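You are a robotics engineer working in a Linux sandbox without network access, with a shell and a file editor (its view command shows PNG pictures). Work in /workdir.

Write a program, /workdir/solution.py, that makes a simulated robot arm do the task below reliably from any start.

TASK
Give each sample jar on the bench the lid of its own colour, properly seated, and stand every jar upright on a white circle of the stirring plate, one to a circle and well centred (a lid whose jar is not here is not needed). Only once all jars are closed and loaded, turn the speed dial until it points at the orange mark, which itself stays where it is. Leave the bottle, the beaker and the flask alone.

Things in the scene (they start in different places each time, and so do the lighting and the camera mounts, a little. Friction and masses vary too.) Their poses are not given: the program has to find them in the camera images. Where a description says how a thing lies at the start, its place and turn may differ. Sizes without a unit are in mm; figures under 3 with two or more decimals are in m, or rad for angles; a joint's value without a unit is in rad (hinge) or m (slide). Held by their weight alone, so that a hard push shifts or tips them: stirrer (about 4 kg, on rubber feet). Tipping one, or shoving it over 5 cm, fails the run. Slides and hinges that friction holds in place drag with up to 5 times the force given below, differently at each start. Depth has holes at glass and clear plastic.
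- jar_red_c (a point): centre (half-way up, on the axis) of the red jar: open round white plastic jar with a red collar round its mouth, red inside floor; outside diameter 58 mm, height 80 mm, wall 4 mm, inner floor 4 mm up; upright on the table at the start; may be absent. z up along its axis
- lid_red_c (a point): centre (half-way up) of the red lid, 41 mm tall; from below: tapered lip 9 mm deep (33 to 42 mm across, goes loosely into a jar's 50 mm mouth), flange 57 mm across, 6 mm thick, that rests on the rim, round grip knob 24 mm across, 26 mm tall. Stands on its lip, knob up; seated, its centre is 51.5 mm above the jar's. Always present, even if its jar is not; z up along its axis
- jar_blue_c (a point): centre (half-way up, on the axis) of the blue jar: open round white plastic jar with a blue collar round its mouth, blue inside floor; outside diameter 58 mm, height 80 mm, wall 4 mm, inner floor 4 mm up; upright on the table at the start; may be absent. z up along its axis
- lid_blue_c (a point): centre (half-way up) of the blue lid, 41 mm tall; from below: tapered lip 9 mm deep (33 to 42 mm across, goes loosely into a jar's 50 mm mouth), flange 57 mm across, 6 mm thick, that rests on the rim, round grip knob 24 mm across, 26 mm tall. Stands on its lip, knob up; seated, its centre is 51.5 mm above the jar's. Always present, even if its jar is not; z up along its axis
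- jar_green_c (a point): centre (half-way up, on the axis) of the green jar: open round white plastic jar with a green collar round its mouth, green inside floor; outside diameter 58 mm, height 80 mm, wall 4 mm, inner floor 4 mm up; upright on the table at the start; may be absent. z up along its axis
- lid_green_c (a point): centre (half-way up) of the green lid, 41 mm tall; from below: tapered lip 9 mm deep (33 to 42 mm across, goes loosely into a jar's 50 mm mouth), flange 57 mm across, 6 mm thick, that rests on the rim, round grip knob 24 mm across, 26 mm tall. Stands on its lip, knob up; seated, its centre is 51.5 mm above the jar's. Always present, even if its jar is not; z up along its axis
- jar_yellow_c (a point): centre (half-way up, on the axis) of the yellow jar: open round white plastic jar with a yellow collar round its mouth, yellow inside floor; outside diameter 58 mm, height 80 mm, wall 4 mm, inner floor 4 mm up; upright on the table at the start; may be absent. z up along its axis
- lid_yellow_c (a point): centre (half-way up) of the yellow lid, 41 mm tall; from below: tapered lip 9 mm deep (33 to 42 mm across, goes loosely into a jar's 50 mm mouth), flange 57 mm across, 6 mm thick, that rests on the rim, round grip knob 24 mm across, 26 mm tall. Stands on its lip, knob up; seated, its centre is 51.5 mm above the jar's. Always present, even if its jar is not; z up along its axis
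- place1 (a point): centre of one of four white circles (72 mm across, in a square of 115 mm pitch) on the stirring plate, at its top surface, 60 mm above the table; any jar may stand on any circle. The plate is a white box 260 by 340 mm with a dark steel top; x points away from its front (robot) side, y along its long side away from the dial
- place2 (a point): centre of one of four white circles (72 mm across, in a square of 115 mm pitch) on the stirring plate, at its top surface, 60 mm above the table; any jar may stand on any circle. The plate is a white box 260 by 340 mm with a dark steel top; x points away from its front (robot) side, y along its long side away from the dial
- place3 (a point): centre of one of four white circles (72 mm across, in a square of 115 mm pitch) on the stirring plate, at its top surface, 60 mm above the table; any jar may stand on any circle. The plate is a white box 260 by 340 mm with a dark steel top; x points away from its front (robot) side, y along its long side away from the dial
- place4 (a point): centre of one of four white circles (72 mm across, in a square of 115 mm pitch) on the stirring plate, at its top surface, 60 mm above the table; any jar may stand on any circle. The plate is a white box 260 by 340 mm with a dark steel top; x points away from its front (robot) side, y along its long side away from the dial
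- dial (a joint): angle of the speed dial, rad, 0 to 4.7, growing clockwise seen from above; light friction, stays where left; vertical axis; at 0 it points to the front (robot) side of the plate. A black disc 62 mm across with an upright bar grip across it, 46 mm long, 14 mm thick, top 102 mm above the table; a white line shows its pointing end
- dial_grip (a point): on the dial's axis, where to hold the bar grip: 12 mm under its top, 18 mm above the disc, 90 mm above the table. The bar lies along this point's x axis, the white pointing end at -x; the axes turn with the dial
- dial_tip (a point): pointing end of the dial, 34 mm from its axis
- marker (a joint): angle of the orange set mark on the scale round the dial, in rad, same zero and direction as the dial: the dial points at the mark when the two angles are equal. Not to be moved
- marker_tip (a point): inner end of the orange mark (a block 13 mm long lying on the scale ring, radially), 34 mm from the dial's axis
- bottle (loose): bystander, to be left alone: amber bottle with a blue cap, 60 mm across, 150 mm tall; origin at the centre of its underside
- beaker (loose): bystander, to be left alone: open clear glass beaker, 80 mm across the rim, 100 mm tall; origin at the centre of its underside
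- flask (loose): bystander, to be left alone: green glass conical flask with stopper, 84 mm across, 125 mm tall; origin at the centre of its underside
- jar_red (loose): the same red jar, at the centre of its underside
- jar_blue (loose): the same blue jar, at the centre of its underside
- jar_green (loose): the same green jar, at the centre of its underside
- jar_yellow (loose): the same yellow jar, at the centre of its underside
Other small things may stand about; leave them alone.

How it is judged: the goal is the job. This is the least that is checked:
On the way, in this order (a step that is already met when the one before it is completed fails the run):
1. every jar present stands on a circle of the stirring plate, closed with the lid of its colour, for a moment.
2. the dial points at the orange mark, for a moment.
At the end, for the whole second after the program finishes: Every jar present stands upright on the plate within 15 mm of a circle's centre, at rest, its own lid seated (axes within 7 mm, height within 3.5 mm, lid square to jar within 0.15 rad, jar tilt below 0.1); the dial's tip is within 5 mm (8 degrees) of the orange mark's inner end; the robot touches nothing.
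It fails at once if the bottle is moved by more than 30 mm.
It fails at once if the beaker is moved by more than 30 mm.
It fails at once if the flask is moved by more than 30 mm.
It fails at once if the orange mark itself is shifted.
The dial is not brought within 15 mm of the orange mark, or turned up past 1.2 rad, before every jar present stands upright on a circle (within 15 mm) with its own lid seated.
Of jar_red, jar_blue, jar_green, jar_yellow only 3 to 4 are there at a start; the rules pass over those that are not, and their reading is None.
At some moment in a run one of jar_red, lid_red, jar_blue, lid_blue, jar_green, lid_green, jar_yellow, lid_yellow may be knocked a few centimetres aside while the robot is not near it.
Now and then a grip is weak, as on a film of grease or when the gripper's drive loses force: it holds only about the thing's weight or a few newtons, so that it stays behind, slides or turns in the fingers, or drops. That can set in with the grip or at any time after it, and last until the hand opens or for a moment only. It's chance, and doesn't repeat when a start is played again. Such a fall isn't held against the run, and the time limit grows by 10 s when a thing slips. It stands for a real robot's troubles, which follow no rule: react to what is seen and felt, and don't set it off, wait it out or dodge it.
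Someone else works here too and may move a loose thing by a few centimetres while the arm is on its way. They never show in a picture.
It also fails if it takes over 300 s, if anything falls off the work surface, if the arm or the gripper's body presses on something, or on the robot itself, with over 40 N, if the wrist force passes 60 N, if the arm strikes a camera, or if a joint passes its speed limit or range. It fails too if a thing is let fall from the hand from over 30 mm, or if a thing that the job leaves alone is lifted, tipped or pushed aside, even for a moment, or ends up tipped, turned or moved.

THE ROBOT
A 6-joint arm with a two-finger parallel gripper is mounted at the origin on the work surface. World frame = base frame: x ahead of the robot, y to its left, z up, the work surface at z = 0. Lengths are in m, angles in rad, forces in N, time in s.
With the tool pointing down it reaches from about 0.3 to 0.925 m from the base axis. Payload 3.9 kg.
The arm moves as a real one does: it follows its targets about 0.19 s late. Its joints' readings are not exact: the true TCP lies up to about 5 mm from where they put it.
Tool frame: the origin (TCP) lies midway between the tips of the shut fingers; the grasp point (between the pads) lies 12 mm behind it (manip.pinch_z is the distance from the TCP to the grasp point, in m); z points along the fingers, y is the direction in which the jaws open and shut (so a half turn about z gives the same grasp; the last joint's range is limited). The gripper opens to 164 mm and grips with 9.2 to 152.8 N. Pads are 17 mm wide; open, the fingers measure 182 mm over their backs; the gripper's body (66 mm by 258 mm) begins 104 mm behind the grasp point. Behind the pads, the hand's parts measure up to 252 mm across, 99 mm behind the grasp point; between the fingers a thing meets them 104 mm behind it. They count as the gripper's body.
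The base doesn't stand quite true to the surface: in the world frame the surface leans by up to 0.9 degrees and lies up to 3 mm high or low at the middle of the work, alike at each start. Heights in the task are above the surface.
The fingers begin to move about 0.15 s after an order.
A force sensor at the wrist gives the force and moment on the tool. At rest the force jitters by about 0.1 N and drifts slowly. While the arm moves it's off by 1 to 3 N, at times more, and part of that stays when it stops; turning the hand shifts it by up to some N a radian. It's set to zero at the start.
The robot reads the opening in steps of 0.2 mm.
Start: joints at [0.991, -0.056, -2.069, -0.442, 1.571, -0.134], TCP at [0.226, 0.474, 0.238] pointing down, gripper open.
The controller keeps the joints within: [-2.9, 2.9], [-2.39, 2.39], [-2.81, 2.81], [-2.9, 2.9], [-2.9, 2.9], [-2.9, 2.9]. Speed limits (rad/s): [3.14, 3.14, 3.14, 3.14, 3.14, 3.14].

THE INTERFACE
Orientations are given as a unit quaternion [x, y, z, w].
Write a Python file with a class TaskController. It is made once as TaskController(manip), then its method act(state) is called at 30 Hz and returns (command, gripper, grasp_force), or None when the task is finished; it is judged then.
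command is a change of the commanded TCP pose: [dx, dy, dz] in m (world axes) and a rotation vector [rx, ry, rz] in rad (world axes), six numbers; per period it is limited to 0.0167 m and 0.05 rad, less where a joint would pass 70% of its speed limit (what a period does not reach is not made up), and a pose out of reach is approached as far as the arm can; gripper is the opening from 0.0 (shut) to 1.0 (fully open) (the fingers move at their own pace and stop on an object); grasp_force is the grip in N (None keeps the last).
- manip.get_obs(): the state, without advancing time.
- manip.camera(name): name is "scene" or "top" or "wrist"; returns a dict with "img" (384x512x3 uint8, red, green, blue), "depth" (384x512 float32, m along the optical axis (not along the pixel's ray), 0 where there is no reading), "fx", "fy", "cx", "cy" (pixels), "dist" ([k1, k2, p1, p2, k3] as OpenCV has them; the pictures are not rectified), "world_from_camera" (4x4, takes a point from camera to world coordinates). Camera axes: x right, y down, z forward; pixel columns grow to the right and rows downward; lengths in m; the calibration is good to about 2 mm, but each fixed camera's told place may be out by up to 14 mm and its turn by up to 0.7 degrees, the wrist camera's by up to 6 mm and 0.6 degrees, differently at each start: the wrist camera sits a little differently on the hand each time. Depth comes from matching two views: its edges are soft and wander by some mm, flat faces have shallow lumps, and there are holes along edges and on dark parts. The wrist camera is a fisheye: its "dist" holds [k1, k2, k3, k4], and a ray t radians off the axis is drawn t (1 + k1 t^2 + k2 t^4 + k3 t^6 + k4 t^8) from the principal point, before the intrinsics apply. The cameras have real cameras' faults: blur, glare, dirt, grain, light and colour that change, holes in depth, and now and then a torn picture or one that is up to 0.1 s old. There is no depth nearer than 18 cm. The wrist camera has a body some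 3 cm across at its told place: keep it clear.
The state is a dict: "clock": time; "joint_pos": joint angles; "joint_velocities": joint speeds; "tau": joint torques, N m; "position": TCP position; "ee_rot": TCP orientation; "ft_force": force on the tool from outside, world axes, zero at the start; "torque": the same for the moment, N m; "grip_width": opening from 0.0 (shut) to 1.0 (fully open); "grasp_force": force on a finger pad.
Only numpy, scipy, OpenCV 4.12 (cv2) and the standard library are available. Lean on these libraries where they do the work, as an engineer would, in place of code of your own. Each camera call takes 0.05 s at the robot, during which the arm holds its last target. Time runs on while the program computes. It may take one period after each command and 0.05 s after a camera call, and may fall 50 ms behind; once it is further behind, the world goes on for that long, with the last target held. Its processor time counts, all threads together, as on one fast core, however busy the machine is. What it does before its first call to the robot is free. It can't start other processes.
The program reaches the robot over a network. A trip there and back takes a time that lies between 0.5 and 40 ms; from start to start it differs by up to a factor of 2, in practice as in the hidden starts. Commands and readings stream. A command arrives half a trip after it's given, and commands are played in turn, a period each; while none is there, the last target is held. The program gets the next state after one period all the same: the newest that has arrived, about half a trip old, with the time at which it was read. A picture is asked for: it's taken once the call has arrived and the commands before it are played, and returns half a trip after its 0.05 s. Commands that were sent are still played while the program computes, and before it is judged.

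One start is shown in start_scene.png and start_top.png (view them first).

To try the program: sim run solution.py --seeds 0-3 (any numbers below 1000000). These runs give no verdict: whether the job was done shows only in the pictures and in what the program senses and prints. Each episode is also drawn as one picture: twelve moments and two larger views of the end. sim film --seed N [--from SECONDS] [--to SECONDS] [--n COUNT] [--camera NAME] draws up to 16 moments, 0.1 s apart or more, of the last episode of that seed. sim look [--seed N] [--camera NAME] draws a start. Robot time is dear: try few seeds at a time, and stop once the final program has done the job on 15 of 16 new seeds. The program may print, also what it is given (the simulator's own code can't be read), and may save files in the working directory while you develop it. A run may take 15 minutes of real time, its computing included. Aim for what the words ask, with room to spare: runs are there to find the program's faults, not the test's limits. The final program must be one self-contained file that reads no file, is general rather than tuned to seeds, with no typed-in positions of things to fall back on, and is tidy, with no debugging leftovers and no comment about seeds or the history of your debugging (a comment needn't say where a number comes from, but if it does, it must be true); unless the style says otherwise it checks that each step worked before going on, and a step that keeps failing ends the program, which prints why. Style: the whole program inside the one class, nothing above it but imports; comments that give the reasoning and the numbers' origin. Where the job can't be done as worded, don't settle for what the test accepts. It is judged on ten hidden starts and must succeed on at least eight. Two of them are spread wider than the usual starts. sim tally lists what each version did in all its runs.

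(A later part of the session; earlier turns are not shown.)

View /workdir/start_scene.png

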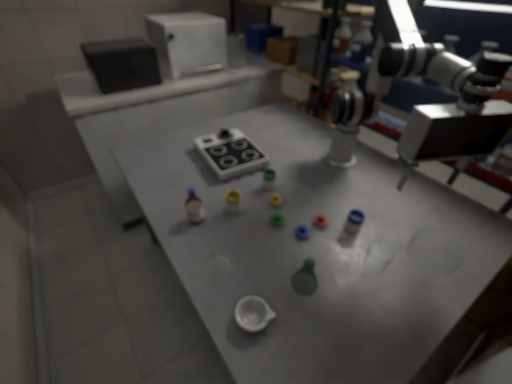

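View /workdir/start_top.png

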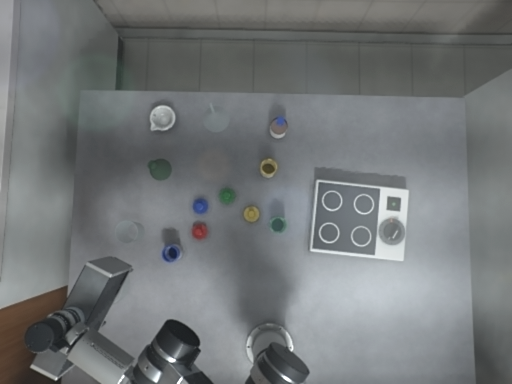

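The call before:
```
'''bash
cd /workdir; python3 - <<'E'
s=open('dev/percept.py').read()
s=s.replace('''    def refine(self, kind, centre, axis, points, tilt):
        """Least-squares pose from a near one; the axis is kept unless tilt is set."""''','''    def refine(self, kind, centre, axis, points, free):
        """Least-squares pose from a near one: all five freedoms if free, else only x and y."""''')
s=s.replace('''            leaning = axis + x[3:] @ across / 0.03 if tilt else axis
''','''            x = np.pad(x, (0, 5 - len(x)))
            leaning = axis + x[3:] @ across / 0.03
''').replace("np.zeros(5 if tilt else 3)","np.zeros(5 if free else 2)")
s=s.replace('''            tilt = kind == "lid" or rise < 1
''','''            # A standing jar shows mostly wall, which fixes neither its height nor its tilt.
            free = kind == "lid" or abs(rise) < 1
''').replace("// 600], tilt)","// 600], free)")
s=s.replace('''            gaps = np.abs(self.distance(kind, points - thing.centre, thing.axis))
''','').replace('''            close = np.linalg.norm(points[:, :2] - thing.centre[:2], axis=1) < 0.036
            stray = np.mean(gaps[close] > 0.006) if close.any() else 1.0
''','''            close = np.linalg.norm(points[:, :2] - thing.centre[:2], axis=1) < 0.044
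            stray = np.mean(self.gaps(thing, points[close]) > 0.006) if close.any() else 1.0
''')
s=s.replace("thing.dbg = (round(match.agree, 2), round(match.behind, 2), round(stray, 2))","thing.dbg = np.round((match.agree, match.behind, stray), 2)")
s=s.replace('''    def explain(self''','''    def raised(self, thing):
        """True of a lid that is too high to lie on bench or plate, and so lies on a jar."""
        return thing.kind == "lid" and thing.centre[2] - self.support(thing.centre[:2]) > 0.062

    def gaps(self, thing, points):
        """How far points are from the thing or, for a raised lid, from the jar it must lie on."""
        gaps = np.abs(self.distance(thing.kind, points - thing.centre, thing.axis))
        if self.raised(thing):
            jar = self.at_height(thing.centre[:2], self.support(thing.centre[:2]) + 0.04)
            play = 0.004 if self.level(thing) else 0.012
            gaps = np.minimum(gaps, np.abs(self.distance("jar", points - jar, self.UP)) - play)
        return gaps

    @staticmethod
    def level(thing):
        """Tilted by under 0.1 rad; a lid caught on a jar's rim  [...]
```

```text
seed 0: stopped at 179.73 s: the program stopped with an error, or used up its computing time (179.73 s, 6.21 s of it while the program computed)
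  peaks (forces smoothed over 0.04 s; joint_speed as a share of its limit): {'wrist_N': 20.07, 'joint_speed': 0.41}; upsets: ['lid_red knocked at 52.8 s']
  printed:
    Traceback (most recent call last):
      File "/workdir/dev/dbg.py", line 119, in act
        self.save()  #DBG
        ~~~~~~~~~^^
      File "/workdir/dev/dbg.py", line 127, in save
        pickle.dump(dict(log=self.log, frames=self.frames, by=self.bystanders, **{k: getattr(self, k) for k in ('mount_turn', 'mount_shift', 'top_shift', 'plate')}), open(n, 'wb'))  #DBG
        ~~~~~~~~~~~^^^^^^^^^^^^^^^^^^^^^^^^^^^^^^^^^^^^^^^^^^^^^^^^^^^^^^^^^^^^^^^^^^^^^^^^^^^^^^^^^^^^^^^^^^^^^^^^^^^^^^^^^^^^^^^^^^^^^^^^^^^^^^^^^^^^^^^^^^^^^^^^^^^^^^^^^^^^^^^^^
    OSError: [Errno 27] File too large
      12.9 cand jar [0.3842 0.3408 0.04  ] [0. 0. 1.] 0.47 [0.5  0.01 0.03] [ 0.    0.01 -0.   -0.  ]
      12.9 cand jar [0.8346 0.4202 0.0353] [-0.87  0.47  0.13] 0.34 [0.74 0.17 0.23] [0. 0. 0. 0.]
      12.9 cand jar [0.447  0.2019 0.04  ] [0. 0. 1.] 0.4 [0.43 0.   0.03] [0.   0.   0.05 0.  ]
      12.9 cand jar [0.3896 0.3355 0.04  ] [0. 0. 1.] 0.43 [0.49 0.01 0.05] [-0.    0.02 -0.    0.  ]
      20.6 cal [-0.0085  0.0029  0.    ] [ 0.0031 -0.0026  0.0015] [ 0.4915 -0.2508 -0.1931] [ 0.0016 -0.0027]
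      20.6 jar [0.6042 0.1528 0.04  ] [0.22 0.   0.   0.  ] 0.87
      20.6 jar [0.4437 0.1956 0.04  ] [0.   0.   0.24 0.  ] 0.91
      20.6 lid [0.6817 0.2154 0.0205] [0.   0.   0.23 0.  ] 0.92
      20.6 jar [0.6254 0.2896 0.04  ] [0.  0.  0.  0.3] 0.92
      20.6 lid [0.5391 0.2303 0.0205] [0.   0.34 0.   0.  ] 0.91
      20.6 lid [0.4967 0.313  0.0204] [0.   0.   0.   0.27] 0.94
      20.6 lid [0.4678 0.451  0.0198] [0.39 0.   0.   0.  ] 0.93
      20.6 jar [0.3846 0.3354 0.04  ] [0.   0.23 0.   0.  ] 0.94
     20.6 s: load the red jar
      23.9 grasp [0.604  0.1575 0.04  ] [0. 0. 1.] 0.92 yaw 0.26 open 0.086 room 0.037
      27.2 width 0.0580 force 16.0 [ 0.2676 -0.2641  0.0482]
      28.1 held 300 unmoved 0.87 best 0.86 [0. 0. 0.] 0.0 16.0
      31.3 held 242 unmoved 0.83 best 0.83 [0. 0. 0.] 0.0 16.0
      33.6 down True gap 0.0006
      36.1 placed [-0.0003  0.0002  0.04  ] [0. 0. 1.] age 0.0 0.83
     36.1 s: load the green jar
      38.5 grasp [0.4467 0.2026 0.04  ] [0. 0. 1.] 0.87 yaw 0.43 open 0.086 room 0.064
      41.8 width 0.0571 force 15.9 [ 0.2666 -0.0869  0.1438]
     42.7 s: the jar slipped out of the fingers
      45.3 new jar [0.4451 0.2025 0.04  ] [0. 0. 1.] 0.81 [-0.    0.    0.15 -0.  ]
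     45.3 s: load the green jar
      47.0 grasp [0.4458 0.2031 0.04  ] [0. 0. 1.] 0.87 yaw 0.43 open 0.086 room 0.065
      50.2 width 0.0564 force 16.0 [ 0.1779 -0.0132  0.1984]
      51.1 held 246 unmoved 0.86 best 0.86 [0. 0. 0.] 0.0 16.0
      54.4 held 247 unmoved 0.85 best 0.85 [0. 0. 0.] 0.0 16.0
      56.7 down True gap 0.0008
      59.2 placed [ 0.0002 -0.0001  0.04  ] [0. 0. 1.] age 0.0 0.85
     59.2 s: load the blue jar
      62.1 cand lid [0.8512 0.439  0.0174] [ 0.4   0.62 -0.67] 0.45 [0.86 0.14 0.27] [0. 0. 0. 0.]
      62.1 grasp [0.6269 0.2931 0.04  ] [0. 0. 1.] 0.82 yaw -0.26 open 0.086 room 0.026
      65.8 width 0.0580 force 16.0 [ 0.5045 -0.3585  0.7546]
      66.6 held 251 unmoved 0.85 best 0.84 [0. 0. 0.] 0.0 16.0
      70.4 held 250 unmoved 0.80 best 0.81 [-0.002  0.     0.   ] 0.0 16.0
      72.7 down True gap 0.0008
      75.2 placed [ 0.0007 -0.0024  0.04  ] [0. 0. 1.] age 0.0 0.79
     75.2 s: load the yellow jar
      77.8 new lid [0.4005 0.4627 0.0203] [-0.01 -0.    1.  ] 0.95 [0.32 0.   0.   0.  ]
      77.8 gone lid [0.4696 0.451  0.0205]
      77.8 grasp [0.389 0.338 0.04 ] [0. 0. 1.] 0.82 yaw 0.72 open 0.086 room 0.049
      81.0 width 0.0584 force 16.0 [-0.0712 -0.0266  1.0196]
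      81.9 held 292 unmoved 0.72 best 0.84 [-0.002  0.     0.   ] 0.0 16.0
      85.6 held 294 unmoved 0.69 best 0.83 [-0.002  0.     0.   ] 0.0 16.0
      87.8 down True gap 0.0008
      90.3 placed [-0.0019  0.0007  0.04  ] [0. 0. 1.] age 0.0 0.86
     90.3 s: close the green jar
      92.9 grasp [0.6822 0.2134 0.0204] [-0.  0.  1.] 0.94 yaw 0.30 open 0.052 room 0.060
      95.9 width 0.0235 force 16.0 [ 0.3677 -0.276   0.096 ]
      96.8 held 296 unmoved 0.70 best 0.70 [0. 0. 0.] 0.0 16.0
      101.7 held 292 unmoved 0.69 best 0.68 [0. 0. 0.] 0.0 16.0
      105.6 down True gap 0.0003
      107.9 placed [-0.0005 -0.0004  0.0116] [-0.001  0.002  1.   ] age 0.0 0.92
    107.9 s: close the red jar
      111.4 grasp [0.4    0.4619 0.0204] [-0.  0.  1.] 0.96 yaw 0.86 open 0.052 room 0.028
      114.4 width 0.0235 force 16.0 [0.1208 0.138  0.2847]
      115.3 held 295 unmoved 0.72 best 0.71 [0. 0. 0.] 0.0 16.0
      119.9 cand jar [ 0.4235 -0.2957  0.1   ] [0. 0. 1.] 0.74 [0.8  0.   0.06] [0.17 0.   0.   0.  ]
      121.7 held 290 unmoved 0.70 best 0.69 [0. 0. 0.] 0.0 16.0
      125.6 down True gap 0.0002
      127.9 placed [-0.0006  0.0012  0.0116] [-0.006 -0.     1.   ] age 0.0 0.92
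    127.9 s: close the yellow jar
      130.6 grasp [0.5368 0.2299 0.0204] [-0.01  0.    1.  ] 0.93 yaw 0.40 open 0.052 room 0.031
      133.5 width 0.0235 force 16.0 [0.4086 0.0908 0.4457]
      134.4 held 299 unmoved 0.70 best 0.70 [0. 0. 0.] 0.0 16.0
      137.4 cand lid [ 0.4325 -0.29    0.1472] [-0.18  0.15  0.97] 0.31 [0.37 0.06 0.  ] [ 0.15 -0.    0.   -0.  ]
      138.8 held 298 unmoved 0.67 best 0.67 [0. 0. 0.] 0.0 16.0
      142.7 down True gap 0.0002
      145.0 cand lid [ 0.4289 -0.2896  0.1427] [-0.47  0.2   0.86] 0.39 [0.41 0.02 0.  ] [ 0.1  0.  -0.  -0. ]
      145.0 placed [-0.0002 -0.001   0.0118] [0.008 0.001 1.   ] age 0.0 0.82
    145.0 s: close the blue jar
      147.9 grasp [0.4964 0.3141 0.0205] [-0. -0.  1.] 0.95 yaw 0.56 open 0.052 room 0.058
      150.8 width 0.0235 force 16.0 [0.2245 0.0886 0.2876]
      151.7 held 297 unmoved 0.71 best 0.71 [0. 0. 0.] 0.0 16.0
      156.2 held 292 unmoved 0.69 best 0.69 [0. 0. 0.] 0.0 16.0
      160.1 down True gap 0.0003
      162.5 placed [-0.0005 -0.0001  0.0117] [-0.001 -0.005  1.   ] age 0.0 0.87
    164.2 s: set the dial
      166.0 bar 353 [-0.0311 -0.1652] [-0.031  -0.1652] [0.0137 0.0441] -0.01496633911120604
      166.0 cue 2.182 23.6
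      166.0 cue 2.164 4.9
      166.0 cue 2.182 10.6
        dial at 0.06 rad, mark at 2.18 rad
      169.1 dial grip 0.013882920882603924 [-3.391   6.3725  9.2302]
      173.3 dial end [-0.0012  0.0008] [-1.2484 -3.3239  1.6856] 0.013882920882603924 2.1842615295728334
      177.2 bar 352 [-0.0303 -0.1646] [-0.0304 -0.1645] [0.0444 0.0134] -0.0006355766730954393
      177.2 cue 2.182 26.0
      177.2 cue 2.164 4.8
      177.2 cue 2.182 11.3
        dial at 2.18 rad, mark at 2.18 rad
    Done after 179 s.
    data/r_21864370.pkl
seed 0 drawn, picture: /workdir/pics/film_9_0.png
1 run

real	6m50.319s
user	0m0.049s
sys	0m0.015s
```

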